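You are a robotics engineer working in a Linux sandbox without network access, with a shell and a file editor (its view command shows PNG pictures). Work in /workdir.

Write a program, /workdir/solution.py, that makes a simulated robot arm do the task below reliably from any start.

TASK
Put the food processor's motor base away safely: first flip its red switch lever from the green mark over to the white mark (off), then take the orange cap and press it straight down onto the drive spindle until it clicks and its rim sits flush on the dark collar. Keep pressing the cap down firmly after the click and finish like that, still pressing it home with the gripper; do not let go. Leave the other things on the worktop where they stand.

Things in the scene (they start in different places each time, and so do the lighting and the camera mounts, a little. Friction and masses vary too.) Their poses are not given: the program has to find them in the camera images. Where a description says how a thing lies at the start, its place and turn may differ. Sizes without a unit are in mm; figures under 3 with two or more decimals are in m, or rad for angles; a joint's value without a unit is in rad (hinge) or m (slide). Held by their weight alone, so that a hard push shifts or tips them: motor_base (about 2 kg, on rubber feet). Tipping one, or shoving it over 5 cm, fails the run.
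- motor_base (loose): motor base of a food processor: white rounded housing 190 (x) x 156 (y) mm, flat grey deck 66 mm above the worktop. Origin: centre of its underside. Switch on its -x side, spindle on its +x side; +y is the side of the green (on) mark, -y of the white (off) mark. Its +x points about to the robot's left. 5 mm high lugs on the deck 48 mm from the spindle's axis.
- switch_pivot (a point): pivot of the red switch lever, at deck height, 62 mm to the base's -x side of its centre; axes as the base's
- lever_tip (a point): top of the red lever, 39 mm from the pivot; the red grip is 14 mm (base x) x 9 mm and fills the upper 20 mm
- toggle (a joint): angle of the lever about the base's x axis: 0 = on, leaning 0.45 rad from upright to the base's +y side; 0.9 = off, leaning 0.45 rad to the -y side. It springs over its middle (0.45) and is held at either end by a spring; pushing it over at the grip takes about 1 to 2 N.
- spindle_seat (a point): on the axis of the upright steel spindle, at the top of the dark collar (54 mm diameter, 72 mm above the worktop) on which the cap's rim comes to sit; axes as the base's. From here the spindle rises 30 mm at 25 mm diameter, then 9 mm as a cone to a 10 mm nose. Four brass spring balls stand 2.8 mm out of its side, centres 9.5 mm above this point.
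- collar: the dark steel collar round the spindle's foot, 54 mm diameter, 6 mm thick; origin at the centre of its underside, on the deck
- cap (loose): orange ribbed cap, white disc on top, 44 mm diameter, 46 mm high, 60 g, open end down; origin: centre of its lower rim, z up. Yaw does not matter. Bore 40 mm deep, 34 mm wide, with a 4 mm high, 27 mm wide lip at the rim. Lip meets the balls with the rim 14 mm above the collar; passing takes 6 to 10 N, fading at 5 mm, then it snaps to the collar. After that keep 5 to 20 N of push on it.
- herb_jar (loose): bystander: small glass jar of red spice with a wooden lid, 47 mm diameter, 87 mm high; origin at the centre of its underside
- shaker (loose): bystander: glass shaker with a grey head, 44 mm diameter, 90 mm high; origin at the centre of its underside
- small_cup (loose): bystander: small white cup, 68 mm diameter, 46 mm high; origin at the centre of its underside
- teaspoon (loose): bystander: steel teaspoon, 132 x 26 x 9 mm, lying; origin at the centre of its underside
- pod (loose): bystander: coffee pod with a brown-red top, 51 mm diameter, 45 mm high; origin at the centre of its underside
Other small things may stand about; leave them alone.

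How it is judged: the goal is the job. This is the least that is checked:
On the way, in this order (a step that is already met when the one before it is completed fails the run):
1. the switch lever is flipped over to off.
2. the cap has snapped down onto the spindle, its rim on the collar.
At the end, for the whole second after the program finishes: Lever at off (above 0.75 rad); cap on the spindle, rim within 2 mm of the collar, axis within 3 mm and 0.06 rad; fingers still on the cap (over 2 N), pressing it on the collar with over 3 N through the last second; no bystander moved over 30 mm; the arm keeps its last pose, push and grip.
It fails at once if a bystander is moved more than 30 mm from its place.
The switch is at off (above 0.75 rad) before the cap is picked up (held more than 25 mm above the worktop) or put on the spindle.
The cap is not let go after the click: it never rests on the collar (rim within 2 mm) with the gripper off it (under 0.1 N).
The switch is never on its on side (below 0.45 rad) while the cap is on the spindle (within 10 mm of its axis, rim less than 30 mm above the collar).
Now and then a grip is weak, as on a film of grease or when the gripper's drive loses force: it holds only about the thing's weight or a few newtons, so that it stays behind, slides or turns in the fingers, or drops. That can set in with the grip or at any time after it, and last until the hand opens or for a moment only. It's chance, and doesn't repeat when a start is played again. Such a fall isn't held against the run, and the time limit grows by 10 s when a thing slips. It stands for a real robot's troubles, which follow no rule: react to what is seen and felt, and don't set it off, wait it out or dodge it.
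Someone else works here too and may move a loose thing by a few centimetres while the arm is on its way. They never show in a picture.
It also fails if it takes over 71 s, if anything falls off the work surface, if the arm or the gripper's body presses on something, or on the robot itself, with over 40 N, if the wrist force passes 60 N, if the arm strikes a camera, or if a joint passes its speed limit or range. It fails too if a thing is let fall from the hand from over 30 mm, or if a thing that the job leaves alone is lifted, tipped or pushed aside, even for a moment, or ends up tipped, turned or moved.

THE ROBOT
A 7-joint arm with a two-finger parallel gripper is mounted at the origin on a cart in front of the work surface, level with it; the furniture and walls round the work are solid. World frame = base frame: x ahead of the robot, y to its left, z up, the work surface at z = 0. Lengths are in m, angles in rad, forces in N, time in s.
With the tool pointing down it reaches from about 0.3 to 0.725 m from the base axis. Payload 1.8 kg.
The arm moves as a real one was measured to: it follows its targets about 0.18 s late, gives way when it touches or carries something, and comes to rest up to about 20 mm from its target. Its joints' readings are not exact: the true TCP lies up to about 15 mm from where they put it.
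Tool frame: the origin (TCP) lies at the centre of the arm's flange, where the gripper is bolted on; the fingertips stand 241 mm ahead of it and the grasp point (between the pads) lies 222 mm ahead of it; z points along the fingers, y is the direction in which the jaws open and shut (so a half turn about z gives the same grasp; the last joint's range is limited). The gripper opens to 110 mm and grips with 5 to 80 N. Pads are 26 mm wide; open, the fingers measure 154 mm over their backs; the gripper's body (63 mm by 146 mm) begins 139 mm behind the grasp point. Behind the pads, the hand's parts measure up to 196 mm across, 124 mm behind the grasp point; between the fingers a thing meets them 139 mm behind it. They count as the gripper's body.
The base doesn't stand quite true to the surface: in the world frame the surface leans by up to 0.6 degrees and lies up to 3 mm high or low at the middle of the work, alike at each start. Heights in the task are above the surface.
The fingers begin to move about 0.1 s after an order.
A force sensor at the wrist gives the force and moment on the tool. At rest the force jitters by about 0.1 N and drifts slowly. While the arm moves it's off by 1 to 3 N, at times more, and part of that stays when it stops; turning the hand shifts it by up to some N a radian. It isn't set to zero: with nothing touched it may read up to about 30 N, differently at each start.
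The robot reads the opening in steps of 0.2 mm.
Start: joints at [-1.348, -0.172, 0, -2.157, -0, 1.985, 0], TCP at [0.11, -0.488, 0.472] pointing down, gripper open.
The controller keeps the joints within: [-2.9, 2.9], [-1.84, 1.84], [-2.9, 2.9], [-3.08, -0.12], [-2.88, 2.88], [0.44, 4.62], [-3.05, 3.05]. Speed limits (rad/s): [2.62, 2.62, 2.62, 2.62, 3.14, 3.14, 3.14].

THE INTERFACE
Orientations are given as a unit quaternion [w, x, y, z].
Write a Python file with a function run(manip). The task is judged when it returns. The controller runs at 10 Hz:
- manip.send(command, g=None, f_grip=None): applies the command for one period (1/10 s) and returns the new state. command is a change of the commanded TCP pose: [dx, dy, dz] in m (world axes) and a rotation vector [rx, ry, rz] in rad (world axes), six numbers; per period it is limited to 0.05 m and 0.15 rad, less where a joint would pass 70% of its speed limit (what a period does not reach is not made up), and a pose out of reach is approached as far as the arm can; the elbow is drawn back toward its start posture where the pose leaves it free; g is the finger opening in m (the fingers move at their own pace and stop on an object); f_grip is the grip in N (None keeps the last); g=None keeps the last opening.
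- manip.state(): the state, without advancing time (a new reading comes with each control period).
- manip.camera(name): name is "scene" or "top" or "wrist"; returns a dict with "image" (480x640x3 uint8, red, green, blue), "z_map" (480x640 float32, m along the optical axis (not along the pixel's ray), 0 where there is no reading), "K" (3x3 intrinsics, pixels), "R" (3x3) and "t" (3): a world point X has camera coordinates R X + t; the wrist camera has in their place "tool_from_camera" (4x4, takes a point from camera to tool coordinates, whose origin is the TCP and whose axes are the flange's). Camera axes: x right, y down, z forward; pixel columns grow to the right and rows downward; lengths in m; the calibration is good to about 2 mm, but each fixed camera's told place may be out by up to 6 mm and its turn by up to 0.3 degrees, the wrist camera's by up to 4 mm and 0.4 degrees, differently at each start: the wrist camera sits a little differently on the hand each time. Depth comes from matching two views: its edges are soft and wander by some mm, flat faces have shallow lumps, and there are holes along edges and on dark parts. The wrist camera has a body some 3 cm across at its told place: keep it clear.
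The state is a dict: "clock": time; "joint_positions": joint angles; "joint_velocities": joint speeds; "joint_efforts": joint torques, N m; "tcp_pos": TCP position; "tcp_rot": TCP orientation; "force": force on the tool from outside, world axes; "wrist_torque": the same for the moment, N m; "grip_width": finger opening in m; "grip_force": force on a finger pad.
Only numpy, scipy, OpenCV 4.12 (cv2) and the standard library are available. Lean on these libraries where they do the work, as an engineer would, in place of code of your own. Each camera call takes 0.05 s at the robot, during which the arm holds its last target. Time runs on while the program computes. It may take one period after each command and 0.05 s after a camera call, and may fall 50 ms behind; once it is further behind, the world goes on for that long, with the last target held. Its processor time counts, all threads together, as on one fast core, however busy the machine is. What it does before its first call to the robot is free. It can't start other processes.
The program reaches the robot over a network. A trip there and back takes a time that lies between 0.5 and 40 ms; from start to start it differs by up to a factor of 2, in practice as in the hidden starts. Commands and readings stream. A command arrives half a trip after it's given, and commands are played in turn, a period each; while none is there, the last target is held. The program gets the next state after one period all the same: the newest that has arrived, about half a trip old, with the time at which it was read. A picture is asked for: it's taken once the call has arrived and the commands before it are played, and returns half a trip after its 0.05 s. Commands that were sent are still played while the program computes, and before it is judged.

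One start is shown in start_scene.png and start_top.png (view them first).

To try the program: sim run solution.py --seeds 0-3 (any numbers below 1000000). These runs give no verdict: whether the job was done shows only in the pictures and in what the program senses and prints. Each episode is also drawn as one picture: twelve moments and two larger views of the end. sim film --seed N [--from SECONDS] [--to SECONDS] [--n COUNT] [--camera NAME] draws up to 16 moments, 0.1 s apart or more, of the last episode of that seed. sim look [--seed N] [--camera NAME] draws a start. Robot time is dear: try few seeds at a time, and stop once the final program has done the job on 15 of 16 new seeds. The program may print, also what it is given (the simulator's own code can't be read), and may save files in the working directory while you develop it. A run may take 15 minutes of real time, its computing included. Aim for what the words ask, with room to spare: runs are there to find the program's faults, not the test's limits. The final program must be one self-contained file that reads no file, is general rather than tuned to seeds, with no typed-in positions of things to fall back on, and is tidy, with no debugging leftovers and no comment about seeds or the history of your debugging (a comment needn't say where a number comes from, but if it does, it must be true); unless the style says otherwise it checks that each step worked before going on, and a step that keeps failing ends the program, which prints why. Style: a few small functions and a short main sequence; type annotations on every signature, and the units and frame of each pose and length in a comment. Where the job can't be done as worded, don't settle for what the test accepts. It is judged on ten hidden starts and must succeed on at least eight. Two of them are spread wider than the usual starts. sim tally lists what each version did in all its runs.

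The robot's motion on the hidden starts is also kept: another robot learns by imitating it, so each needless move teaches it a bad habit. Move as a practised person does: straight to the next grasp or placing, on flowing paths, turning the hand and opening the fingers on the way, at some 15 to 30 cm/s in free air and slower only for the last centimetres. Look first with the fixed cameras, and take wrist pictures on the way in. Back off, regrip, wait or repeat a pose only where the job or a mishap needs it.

View /workdir/start_scene.png

View /workdir/start_top.png

```bash
cd /workdir; ls -la; sim --help; sim run --help; sim look --help; sim film --help; nproc; python3 -V
```

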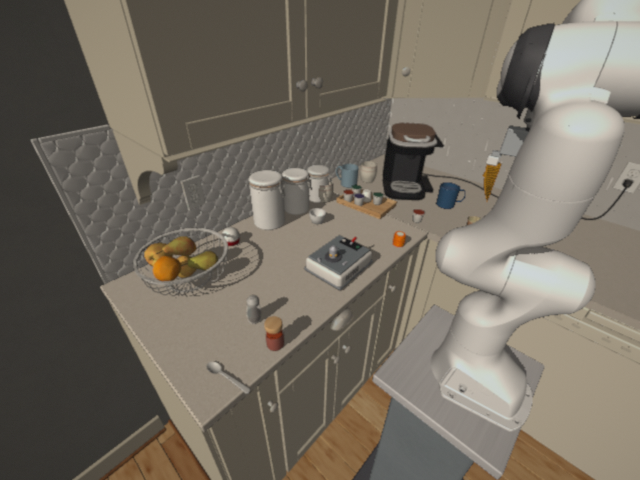

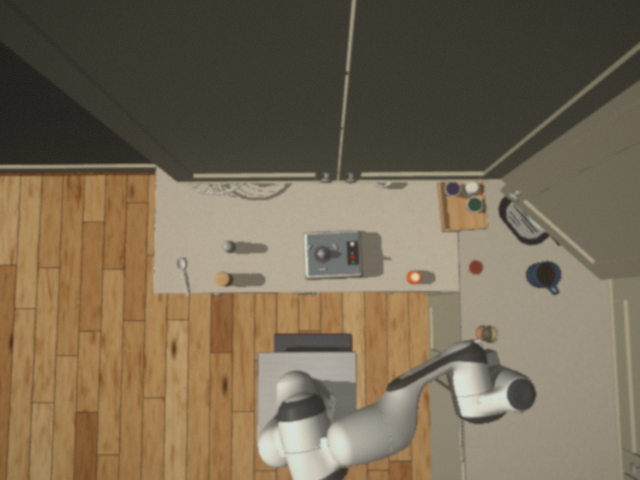

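```text
total 768
drwxr-xr-x  3 agent agent   4096 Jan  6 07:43 .
drwxr-xr-x 23 root  root    4096 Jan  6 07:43 ..
drwxr-xr-x  2 agent agent   4096 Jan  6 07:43 pics
-rw-r--r--  1 agent agent 376639 Jan  1  1970 start_scene.png
-rw-r--r--  1 agent agent 395199 Jan  1  1970 start_top.png
usage: sim [-h] {run,look,film,tally} ...

positional arguments:
  {run,look,film,tally}

options:
  -h, --help            show this help message and exit
usage: sim run [-h] [--seeds SEEDS] [--film] program

positional arguments:
  program

options:
  -h, --help     show this help message and exit
  --seeds SEEDS
  --film
usage: sim look [-h] [--seed SEED] [--camera CAMERA]

options:
  -h, --help       show this help message and exit
  --seed SEED
  --camera CAMERA
usage: sim film [-h] [--seed SEED] [--from START] [--to STOP] [--n N]
                [--camera CAMERA]

options:
  -h, --help       show this help message and exit
  --seed SEED
  --from START
  --to STOP
  --n N
  --camera CAMERA
4
Python 3.13.15
```

```bash
cd /workdir; mkdir -p data; cat > grab.py <<'E'
import numpy as np, pickle, time, os
def run(manip):
    d={n:manip.camera(n) for n in ("scene","top","wrist")}
    d['state']=manip.state()
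    k=len(os.listdir('/workdir/data'))
    pickle.dump(d,open(f'/workdir/data/s{k}.pkl','wb'))
    if k==0:
        print(d['state'])
        for n in ("scene","top","wrist"): print(n,{a:b for a,b in d[n].items() if a not in('image','z_map')})
E
sim run grab.py --seeds 0-0; ls data pics; sim tally; python3 -c "import matplotlib" ; pip list 2>/dev/null
```

```text
seed 0: ran (1.51 s)
  peaks (forces smoothed over 0.04 s; joint_speed as a share of its limit): {'wrist_N': 0.06, 'joint_speed': 0.0}
  printed:
    {'clock': 0.2, 'joint_positions': array([-1.34802676e+00, -1.65537177e-01,  2.68842013e-05, -2.15598981e+00,
            4.03049996e-05,  1.98543943e+00,  2.05327437e-05]), 'joint_velocities': array([-1.22333071e-03, -1.21339078e-03, -1.48940358e-03, -6.16110453e-06,
           -1.31615491e-05,  2.29601478e-04, -2.07278524e-04]), 'joint_efforts': array([ -0.03501197, -28.06466065,  -0.17941185,  25.52331311,
             0.76421953,   2.7104237 ,  -0.0852497 ]), 'tcp_pos': array([ 0.11071551, -0.48867272,  0.46971689]), 'tcp_rot': array([-0.00157705,  0.78131742, -0.62412884, -0.00194838]), 'force': array([  5.91668037,  11.81016758, -19.87358579]), 'wrist_torque': array([ 0.38873288, -0.01102427,  0.11366441]), 'grip_force': 0.0, 'grip_width': 0.11040000000000001}
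    scene {'K': array([[318.49075719,   0.        , 316.97911763],
           [  0.        , 318.49075719, 236.84717321],
           [  0.        ,   0.        ,   1.        ]]), 'R': array([[-0.76582902, -0.64257663, -0.0245192 ],
           [-0.36568324,  0.46655536, -0.80535822],
           [ 0.52894394, -0.60780043, -0.59228114]]), 't': array([0.33341512, 0.29170145, 0.7898929 ])}
    top {'K': array([[604.08247047,   0.        , 321.12358183],
           [  0.        , 604.08247047, 236.80578526],
           [  0.        ,   0.        ,   1.        ]]), 'R': array([[ 0.00266008, -0.99999213, -0.00294203],
           [-0.99410773, -0.00232559, -0.1083716 ],
           [ 0.10836391,  0.00321298, -0.9941061 ]]), 't': array([-0.05407925,  0.54242471,  1.92955935])}
    wrist {'K': array([[423.97145688,   0.        , 314.45675679],
           [  0.        , 423.97145688, 244.45909996],
           [  0.        ,   0.        ,   1.        ]]), 'tool_from_camera': array([[-3.82666074e-04, -9.72901792e-01, -2.31218418e-01,
             7.52843149e-02],
           [ 9.99999923e-01, -3.51066717e-04, -1.77808529e-04,
            -1.33725011e-02],
           [ 9.18171451e-05, -2.31218468e-01,  9.72901851e-01,
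             2.00333206e-02],
           [ 0.00000000e+00,  0.00000000e+00,  0.00000000e+00,
             1.00000000e+00]])}
1 run
data:
s0.pkl

pics:
version 1, grab.py: 1 runs, on seeds 0; peak wrist force 0 N, highest fall 0 mm, largest shift of a thing to be left alone 0 mm
The program as it stands hasn't run.
Traceback (most recent call last):
  File "<string>", line 1, in <module>
    import matplotlib
ModuleNotFoundError: No module named 'matplotlib'
```

```bash
cd /workdir; sim run grab.py --seeds 1-7 | grep seed; ls -la data pics; cat > v.py <<'E'
import pickle,cv2,numpy as np,glob
ds=[pickle.load(open(f,'rb')) for f in sorted(glob.glob('data/s*.pkl'))]
def grid(ims,n): 
    while len(ims)%n: ims.append(ims[0]*0)
    return np.vstack([np.hstack(ims[i:i+n]) for i in range(0,len(ims),n)])[...,::-1]
cv2.imwrite('top.png',grid([cv2.resize(d['top']['image'][160:330,200:520],None,fx=2.5,fy=2.5,interpolation=cv2.INTER_CUBIC) for d in ds],2))
cv2.imwrite('scene.png',grid([cv2.resize(d['scene']['image'][170:340,200:520],None,fx=2.5,fy=2.5,interpolation=cv2.INTER_CUBIC) for d in ds],2))
cv2.imwrite('wrist.png',grid([d['wrist']['image'] for d in ds[:4]],2))
E
python3 v.py
```

View /workdir/top.png

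View /workdir/scene.png

View /workdir/wrist.png

```text
seed 1: ran (1.52 s)
seed 2: ran (1.5 s)
seed 3: ran (1.51 s)
seed 4: ran (1.51 s)
seed 5: ran (1.5 s)
seed 6: ran (1.48 s)
seed 7: ran (1.48 s)
data:
total 50440
drwxr-xr-x 2 agent agent    4096 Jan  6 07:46 .
drwxr-xr-x 4 agent agent    4096 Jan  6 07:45 ..
-rw-r--r-- 1 agent agent 6453210 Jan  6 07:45 s0.pkl
-rw-r--r-- 1 agent agent 6453210 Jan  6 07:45 s1.pkl
-rw-r--r-- 1 agent agent 6453210 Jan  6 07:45 s2.pkl
-rw-r--r-- 1 agent agent 6453210 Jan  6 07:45 s3.pkl
-rw-r--r-- 1 agent agent 6453210 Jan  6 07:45 s4.pkl
-rw-r--r-- 1 agent agent 6453210 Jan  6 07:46 s5.pkl
-rw-r--r-- 1 agent agent 6453210 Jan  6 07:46 s6.pkl
-rw-r--r-- 1 agent agent 6453210 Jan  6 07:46 s7.pkl

pics:
total 8
drwxr-xr-x 2 agent agent 4096 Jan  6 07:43 .
drwxr-xr-x 4 agent agent 4096 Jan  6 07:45 ..
```

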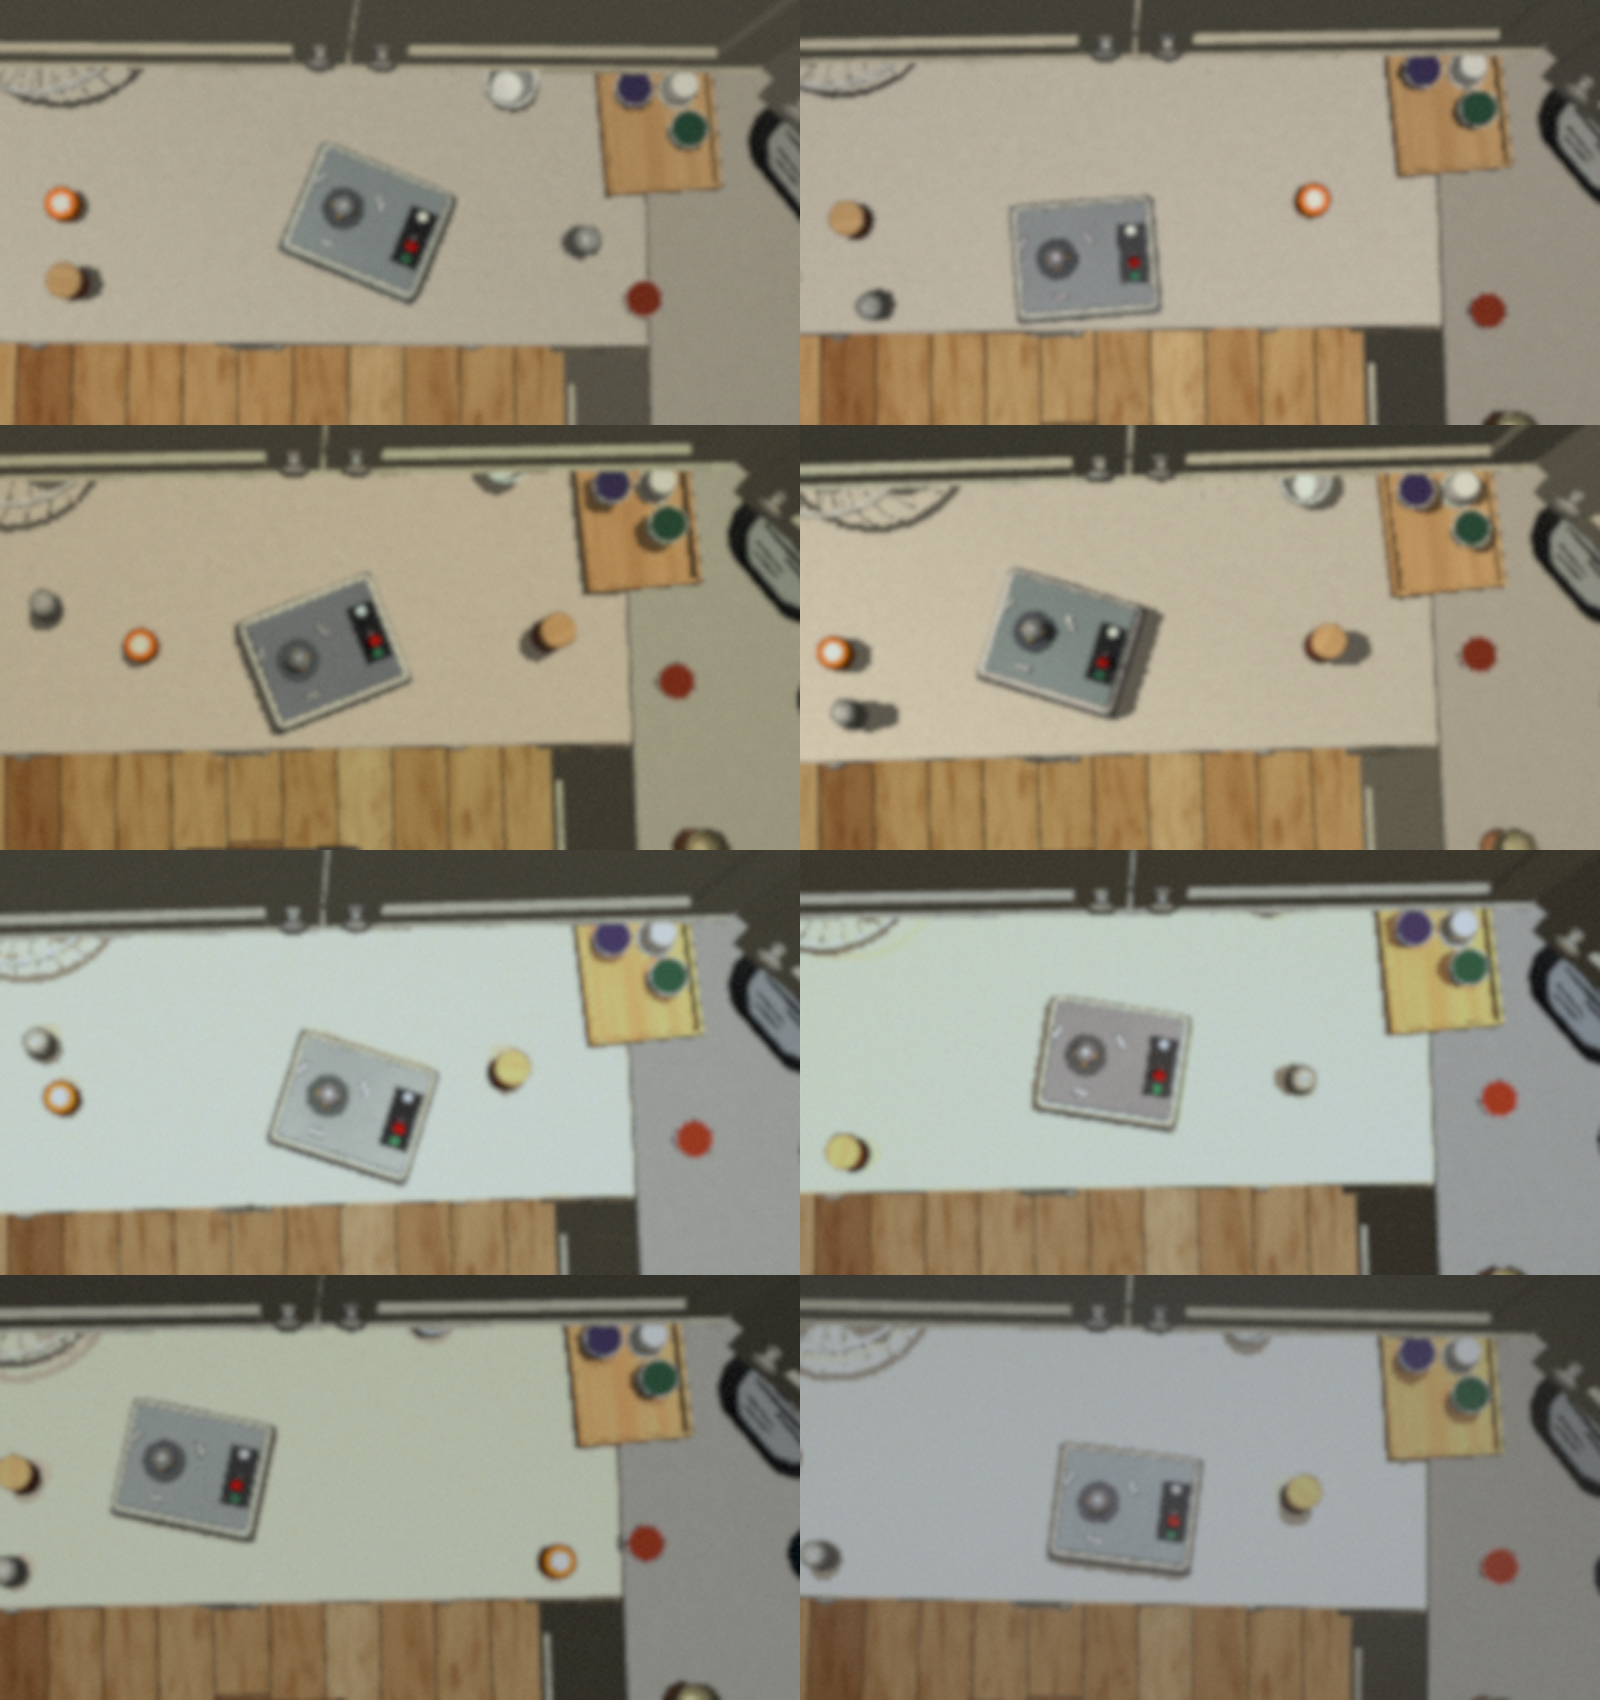

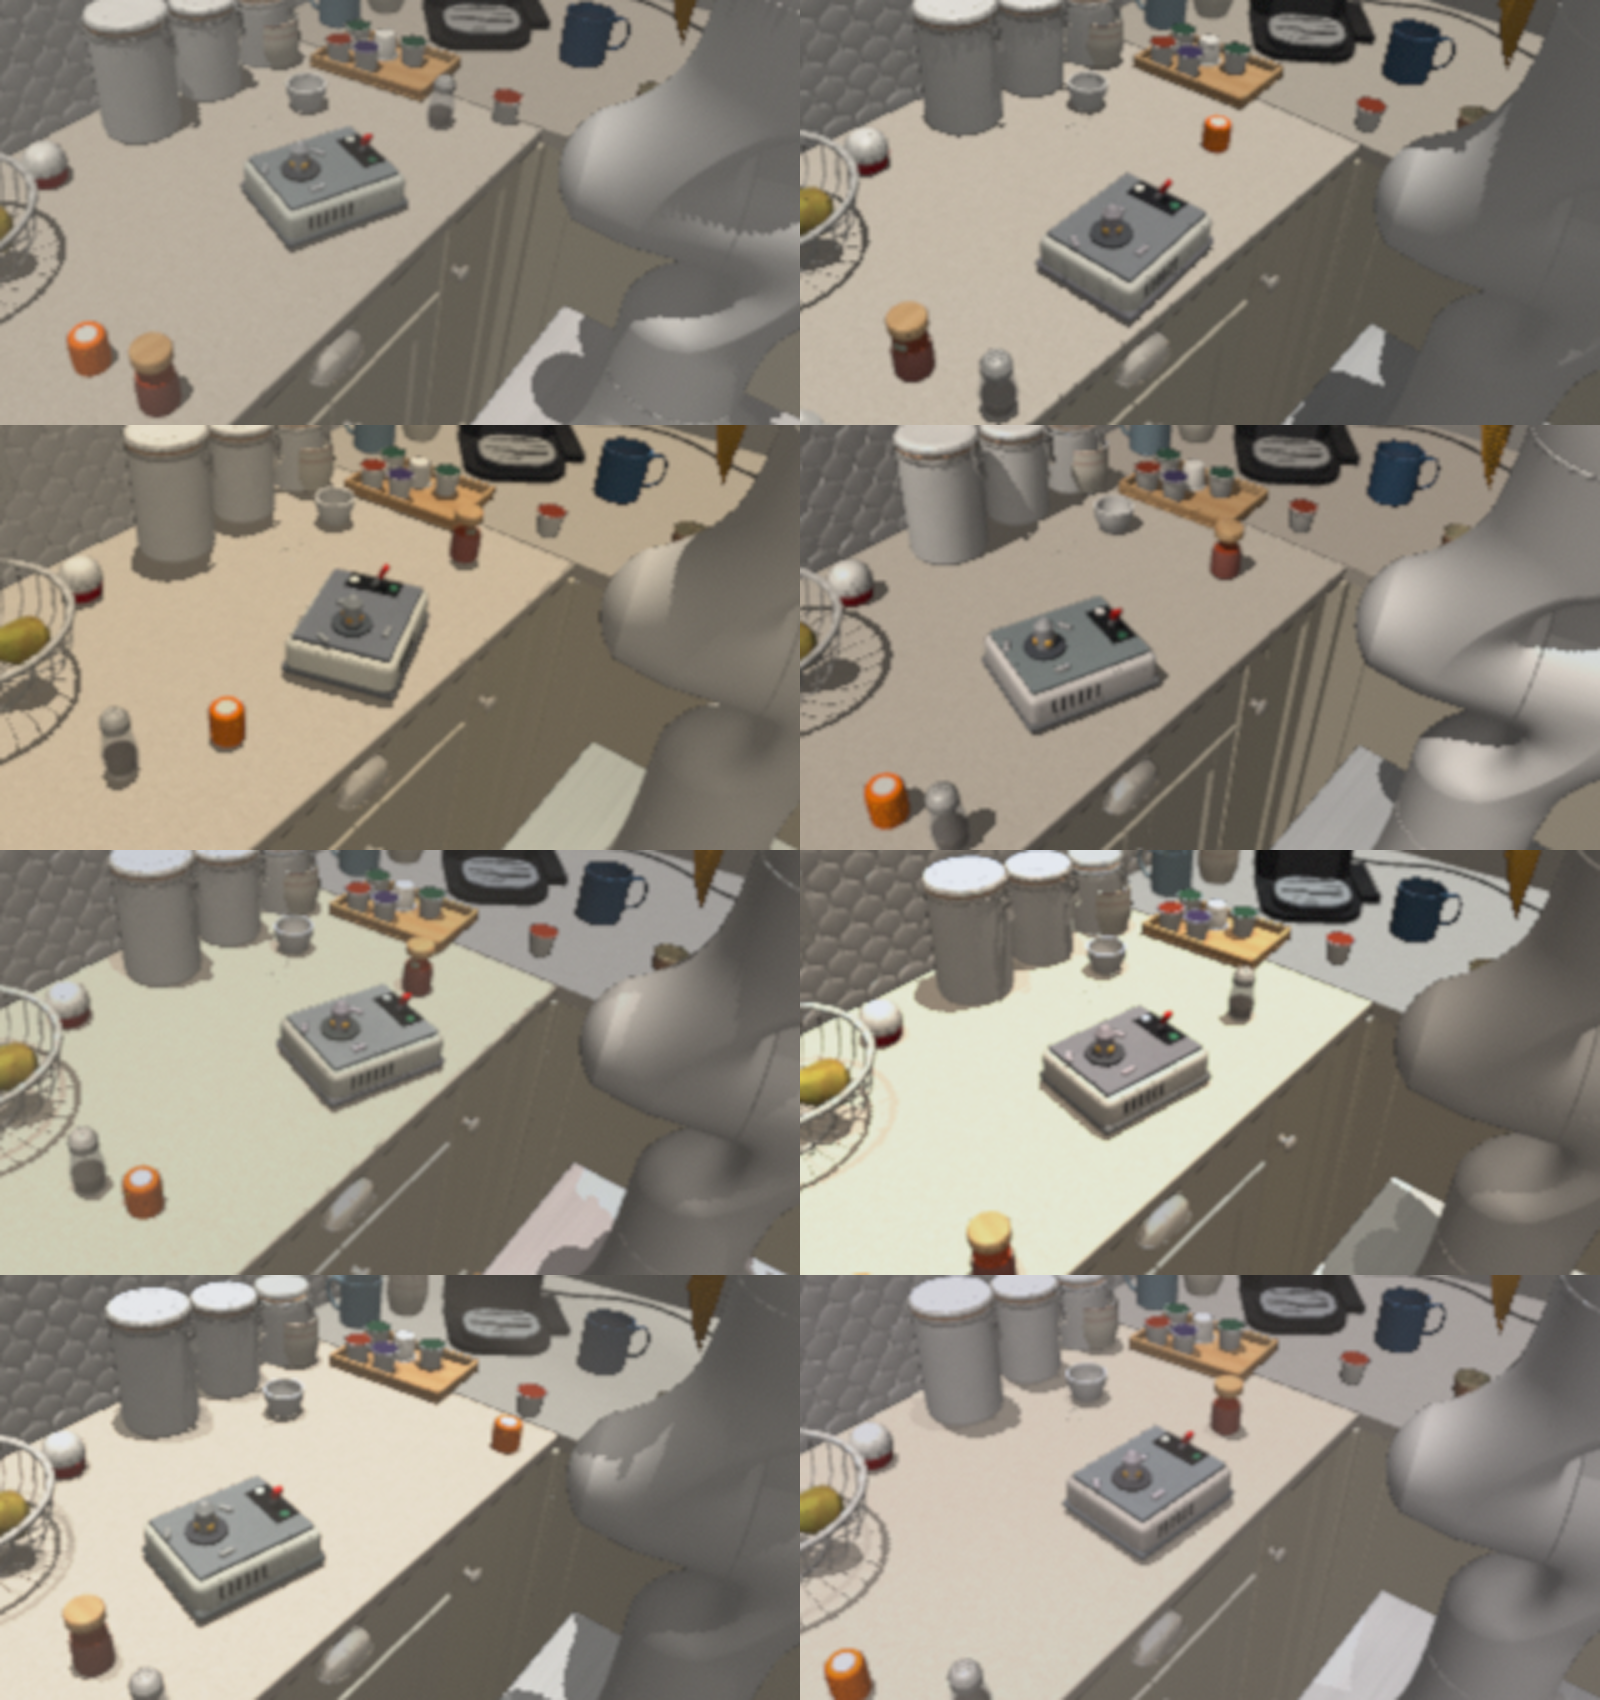

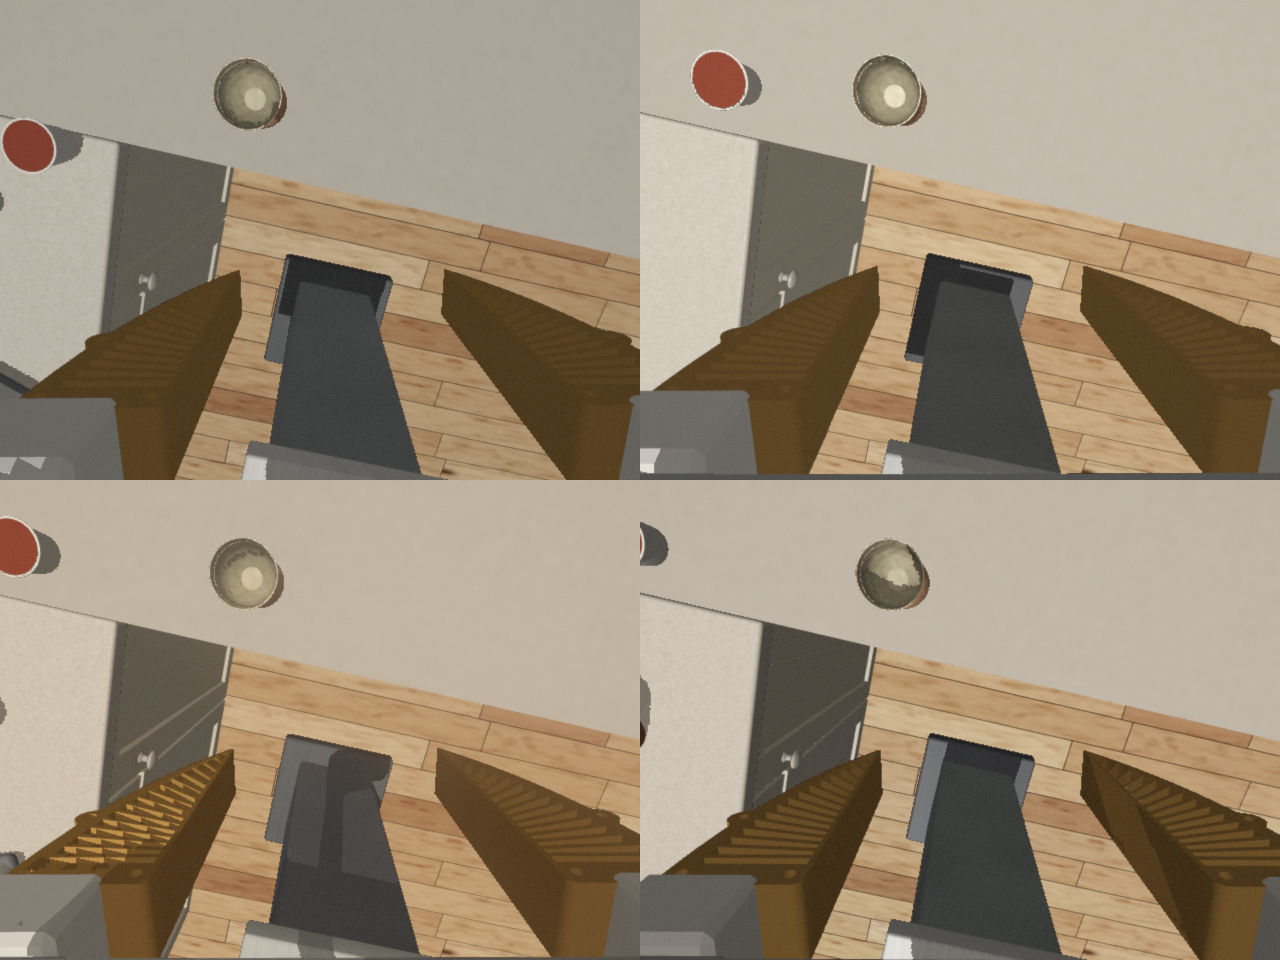

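```bash
cd /workdir; cat > v2.py <<'E'
import pickle,cv2,numpy as np,glob
np.set_printoptions(precision=4,suppress=True,linewidth=150)
ds=[pickle.load(open(f,'rb')) for f in sorted(glob.glob('data/s*.pkl'))]
def cloud(c):
    v,u=np.mgrid[:480,:640];K=c['K'];z=c['z_map']
    P=np.stack([(u-K[0,2])/K[0,0]*z,(v-K[1,2])/K[1,1]*z,z],-1)
    return (P-c['t'])@c['R']
ims=[]
for d in ds[:3]:
  row=[]
  for n,sl in(('top',np.s_[160:330,180:500]),('scene',np.s_[180:350,160:480])):
    P=cloud(d[n]);h=np.clip((P[...,2]+.02)/.14,0,1)
    im=cv2.applyColorMap((h*255).astype('u1'),cv2.COLORMAP_TURBO);im[d[n]['z_map']==0]=0
    row.append(cv2.resize(im[sl],None,fx=2.5,fy=2.5,interpolation=0))
    print(n,-d[n]['R'].T@d[n]['t'])
  ims.append(np.hstack(row))
cv2.imwrite('h.png',np.vstack(ims))
d=ds[0]
# side and plan view
im=np.zeros((800,1600,3),'u1')
for n in('top','scene'):
    P=cloud(d[n]);ok=d[n]['z_map']>0;p=P[ok];c=d[n]['image'][ok][:,::-1]
    m=abs(p[:,1])<.4
    u=((p[m,0]+.3)*500).astype(int);v=((1.3-p[m,2])*500).astype(int);k=(u>=0)&(u<800)&(v>=0)&(v<800);im[v[k],u[k]]=c[m][k]
    m=(p[:,2]>.15)&(p[:,2]<1)
    u=((.8-p[m,1])*400).astype(int);v=((1.2-p[m,0])*400).astype(int);k=(u>=0)&(u<800)&(v>=0)&(v<800)
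    im[v[k],u[k]+800]=cv2.applyColorMap((p[m,2][k]*255).astype('u1')[:,None],cv2.COLORMAP_TURBO)[:,0]
    q=p[(abs(p[:,1])<.3)&(p[:,2]>.3)&(p[:,0]>.4)]
    for z in np.arange(.3,1,.05):
        s=q[(q[:,2]>z)&(q[:,2]<z+.05)]
        if len(s):print(n,round(z,2),len(s),np.percentile(s[:,0],[0,1,10,50]))
cv2.imwrite('side.png',im)
for d in ds: print(d['wrist']['tool_from_camera'][:3,3], d['wrist']['K'][[0,0,1],[0,2,2]],d['state']['tcp_pos'])
ims=[]
for d in ds[:2]:
    z=d['wrist']['z_map'];im=cv2.applyColorMap((np.clip((z-.05)/.5,0,1)*255).astype('u1'),cv2.COLORMAP_TURBO);im[z==0]=0;ims.append(im)
cv2.imwrite('wz.png',np.hstack(ims))
E
python3 v2.py
```

View /workdir/h.png

View /workdir/side.png

View /workdir/wz.png

```text
top [ 0.3303 -0.059   1.9768]
scene [-0.0558  0.5582  0.7109]
top [ 0.3316 -0.0777  1.996 ]
scene [-0.0509  0.5696  0.7238]
top [ 0.3301 -0.0697  1.9723]
scene [-0.0396  0.5766  0.7137]
top 0.3 1 [0.6426 0.6426 0.6426 0.6426]
top 0.35 3 [0.6328 0.6329 0.6339 0.6384]
top 0.4 72 [0.626  0.626  0.6283 0.6324]
top 0.45 514 [0.6155 0.6208 0.6237 0.628 ]
top 0.5 1547 [0.6041 0.6179 0.6241 0.63  ]
top 0.55 1161 [0.6009 0.6039 0.6212 0.6335]
top 0.6 1252 [0.6194 0.6206 0.6235 0.6334]
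top 0.65 1449 [0.6209 0.6222 0.6241 0.6335]
top 0.7 1645 [0.6225 0.6235 0.6255 0.6336]
top 0.75 1855 [0.6232 0.6241 0.6264 0.6341]
top 0.8 2049 [0.6236 0.6249 0.6264 0.6345]
top 0.85 2251 [0.6227 0.6241 0.6258 0.6345]
top 0.9 2529 [0.6216 0.623  0.6254 0.6341]
top 0.95 3037 [0.6222 0.6235 0.6256 0.6337]
scene 0.3 1006 [0.8588 0.8668 0.9177 0.9498]
scene 0.35 30 [0.7144 0.7157 0.7638 0.8374]
scene 0.4 151 [0.6341 0.6366 0.6442 0.6645]
scene 0.45 3306 [0.6137 0.616  0.6179 0.6204]
scene 0.5 4414 [0.5945 0.6154 0.6182 0.621 ]
scene 0.55 4866 [0.5896 0.5956 0.6189 0.6278]
scene 0.6 5482 [0.6144 0.6172 0.6196 0.6281]
scene 0.65 6232 [0.6153 0.6178 0.6198 0.6282]
scene 0.7 2920 [0.6161 0.6177 0.6201 0.6285]
[ 0.0753 -0.0134  0.02  ] [423.9715 314.4568 244.4591] [ 0.1107 -0.4887  0.4697]
[ 0.0753 -0.0134  0.02  ] [423.9715 314.4568 244.4591] [ 0.1107 -0.4887  0.4697]
[ 0.0753 -0.0134  0.02  ] [423.9715 314.4568 244.4591] [ 0.1107 -0.4887  0.4697]
[ 0.0753 -0.0134  0.02  ] [423.9715 314.4568 244.4591] [ 0.1107 -0.4887  0.4697]
[ 0.0753 -0.0134  0.02  ] [423.9715 314.4568 244.4591] [ 0.1107 -0.4887  0.4697]
[ 0.0753 -0.0134  0.02  ] [423.9715 314.4568 244.4591] [ 0.1107 -0.4887  0.4697]
[ 0.0753 -0.0134  0.02  ] [423.9715 314.4568 244.4591] [ 0.1107 -0.4887  0.4698]
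[ 0.0753 -0.0134  0.02  ] [423.9715 314.4568 244.4591] [ 0.1107 -0.4887  0.4697]
```

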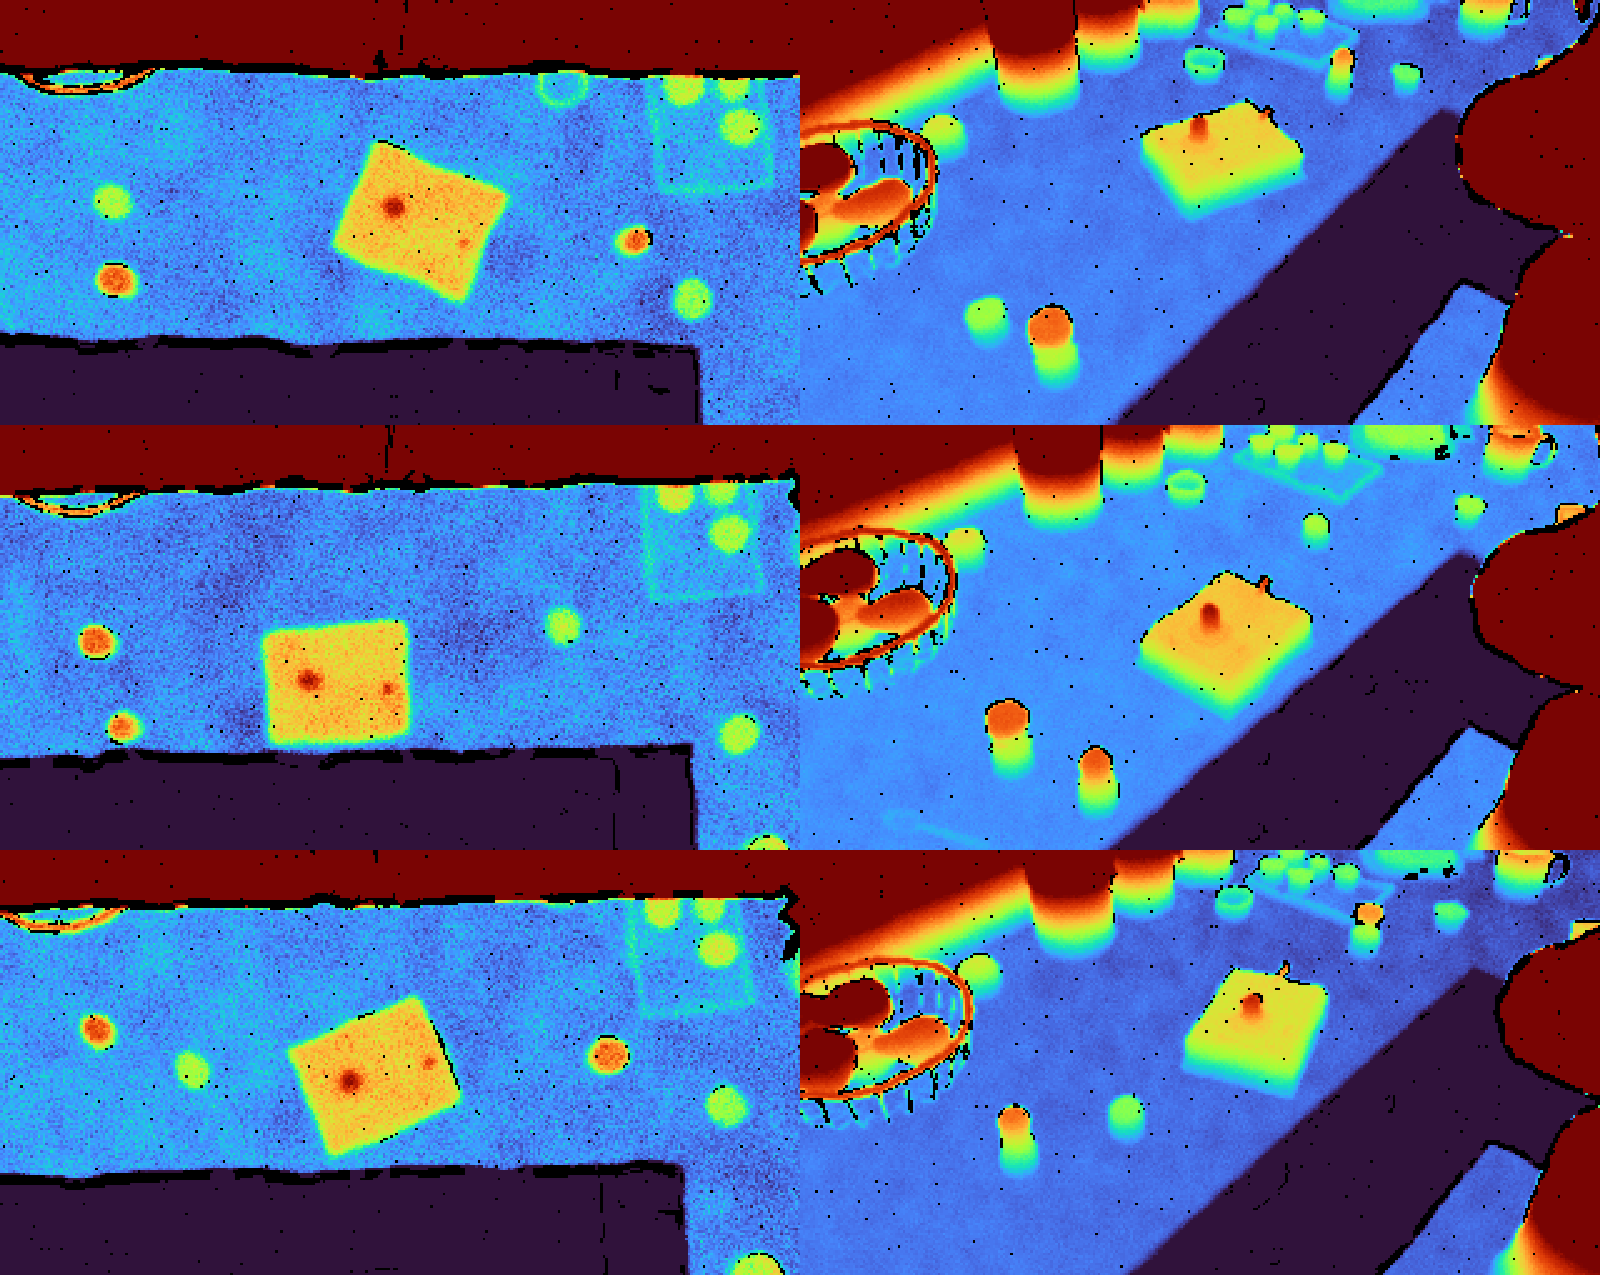

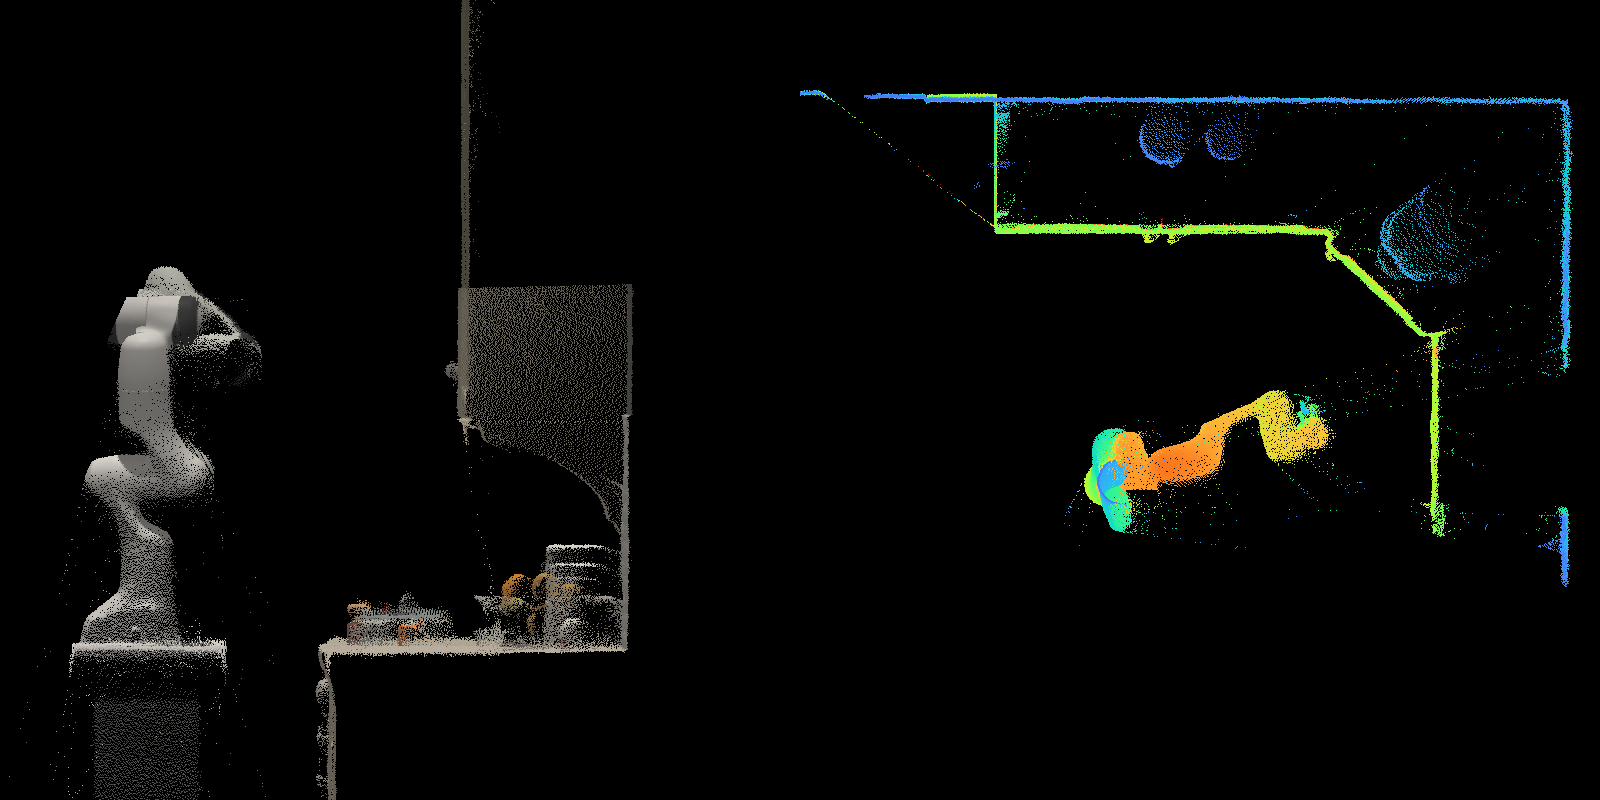

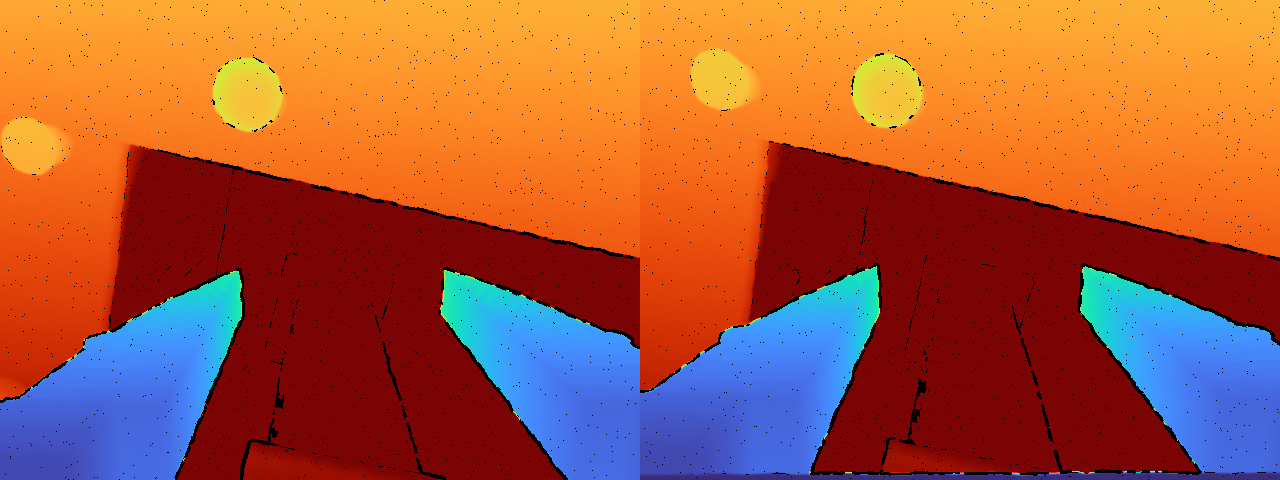

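```bash
cd /workdir; cat > v3.py <<'E'
import pickle,cv2,numpy as np,glob
np.set_printoptions(precision=3,suppress=True,linewidth=150)
ds=[pickle.load(open(f,'rb')) for f in sorted(glob.glob('data/s*.pkl'))]
def cloud(c):
    v,u=np.mgrid[:480,:640];K=c['K'];z=c['z_map']
    P=np.stack([(u-K[0,2])/K[0,0]*z,(v-K[1,2])/K[1,1]*z,z],-1)
    return (P-c['t'])@c['R']
for i,d in enumerate(ds):
  for n in('top','scene'):
    c=d[n];P=cloud(c);hsv=cv2.cvtColor(c['image'],cv2.COLOR_RGB2HSV)
    ok=(c['z_map']>0)&(np.hypot(P[...,0],P[...,1])<.8)&(P[...,0]>.25)&(P[...,2]<.13)&(P[...,2]>.012)
    m=ok&((hsv[...,0]<28)|(hsv[...,0]>170))&(hsv[...,1]>130)&(hsv[...,2]>70)
    k,lab,st,_=cv2.connectedComponentsWithStats(m.astype('u1'))
    print(i,n,'table z',np.median(P[...,2][(abs(P[...,2])<.02)&(P[...,0]>.36)&(P[...,0]<.7)&(abs(P[...,1])<.4)]).round(4))
    for j in range(1,k):
        if st[j,4]>8:
            p=np.median(P[lab==j],0)
            if p[0]<.62: print('    ',st[j,4],p,np.median(hsv[lab==j],0))
E
python3 v3.py
```

```text
0 top table z 0.007
     24 [ 0.586 -0.51   0.016] [ 16.  131.5 162. ]
     13 [ 0.557 -0.51   0.021] [ 16. 131. 162.]
     94 [0.524 0.25  0.047] [ 12. 169. 191.]
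     23 [ 0.47  -0.188  0.078] [  1. 204. 106.]
     121 [ 0.406 -0.487  0.046] [  6. 195. 111.]
0 scene table z 0.0026
     30 [ 0.397 -0.488  0.041] [  6. 153. 125.]
     200 [0.504 0.266 0.037] [ 11. 158. 141.]
     11 [0.411 0.263 0.053] [  7. 139. 128.]
1 top table z 0.0038
     77 [ 0.507 -0.333  0.044] [ 12. 161. 190.]
     16 [ 0.428 -0.105  0.093] [  1.  176.  113.5]
     126 [ 0.362 -0.558  0.051] [  6. 193. 118.]
1 scene table z 0.0058
     40 [ 0.363 -0.548  0.049] [  6. 174. 130.]
     94 [ 0.5   -0.311  0.034] [ 13.  219.  112.5]
     11 [0.472 0.271 0.052] [  6. 143.  80.]
2 top table z 0.0074
     309 [ 0.6   -0.457  0.017] [ 17. 135. 170.]
     35 [ 0.562 -0.553  0.016] [ 17. 134. 175.]
     41 [ 0.483 -0.373  0.08 ] [ 17. 133. 170.]
     93 [0.472 0.14  0.046] [ 13. 174. 176.]
     27 [ 0.474 -0.157  0.086] [  2. 201. 110.]
     129 [ 0.417 -0.542  0.047] [  7. 198. 118.]
2 scene table z -0.0014
     36 [ 0.589 -0.45   0.014] [ 16.  133.5 154.5]
     40 [ 0.424 -0.553  0.038] [  6.  174.5 135. ]
     56 [ 0.486 -0.381  0.042] [  7. 140.  88.]
     156 [0.475 0.143 0.035] [ 13.  227.  132.5]
3 top table z 0.0073
     26 [ 0.577 -0.45   0.02 ] [ 16.  133.  145.5]
     22 [ 0.561 -0.507  0.022] [ 16. 133. 179.]
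     79 [0.49  0.282 0.037] [ 13. 161. 186.]
     16 [ 0.477 -0.333  0.041] [ 13. 137. 114.]
     121 [ 0.465 -0.548  0.043] [  6. 195. 120.]
     21 [ 0.465 -0.059  0.088] [  1. 195. 102.]
3 scene table z -0.0033
     32 [ 0.458 -0.545  0.035] [  6. 172. 116.]
     45 [ 0.474 -0.337  0.042] [  7. 170. 115.]
     10 [ 0.463 -0.058  0.084] [  1. 191. 100.]
     196 [0.472 0.299 0.037] [ 13. 231. 165.]
4 top table z -0.0018
     57 [0.479 0.229 0.037] [ 17. 158. 173.]
     26 [ 0.428 -0.189  0.085] [  1.  183.5 122.5]
     127 [ 0.405 -0.57   0.037] [  6. 196. 151.]
4 scene table z 0.0056
     33 [ 0.414 -0.569  0.047] [  6. 162. 145.]
     168 [0.474 0.25  0.041] [ 11.  148.  125.5]
5 top table z 0.0029
     23 [ 0.482 -0.138  0.083] [  1. 178. 124.]
     125 [ 0.447 -0.58   0.044] [  6. 199. 157.]
     55 [0.454 0.37  0.039] [ 16. 169. 163.]
     11 [0.386 0.245 0.056] [ 11. 148.  90.]
5 scene table z 0.0033
     33 [ 0.458 -0.579  0.046] [  5. 178. 175.]
     110 [0.386 0.275 0.053] [  7.  181.5  98. ]
     259 [0.448 0.391 0.041] [ 13. 224. 122.]
6 top table z 0.0062
     24 [ 0.496 -0.002  0.085] [  1.  193.5 109. ]
     125 [ 0.418 -0.524  0.043] [  6. 196. 122.]
     63 [ 0.394 -0.402  0.043] [ 17. 158. 154.]
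6 scene table z -0.0018
     37 [ 0.406 -0.523  0.04 ] [  6. 158. 159.]
     73 [ 0.379 -0.397  0.03 ] [ 11. 161. 120.]
7 top table z 0.0072
     41 [0.52  0.336 0.043] [ 17. 150. 140.]
     10 [ 0.45  -0.166  0.101] [  1.  155.  131.5]
     111 [ 0.405 -0.591  0.048] [  5. 159. 124.]
7 scene table z 0.0082
     26 [ 0.406 -0.58   0.049] [  5.  154.5 141. ]
     15 [ 0.488 -0.314  0.057] [  6. 133. 103.]
     232 [0.518 0.363 0.042] [ 12. 189. 140.]
```

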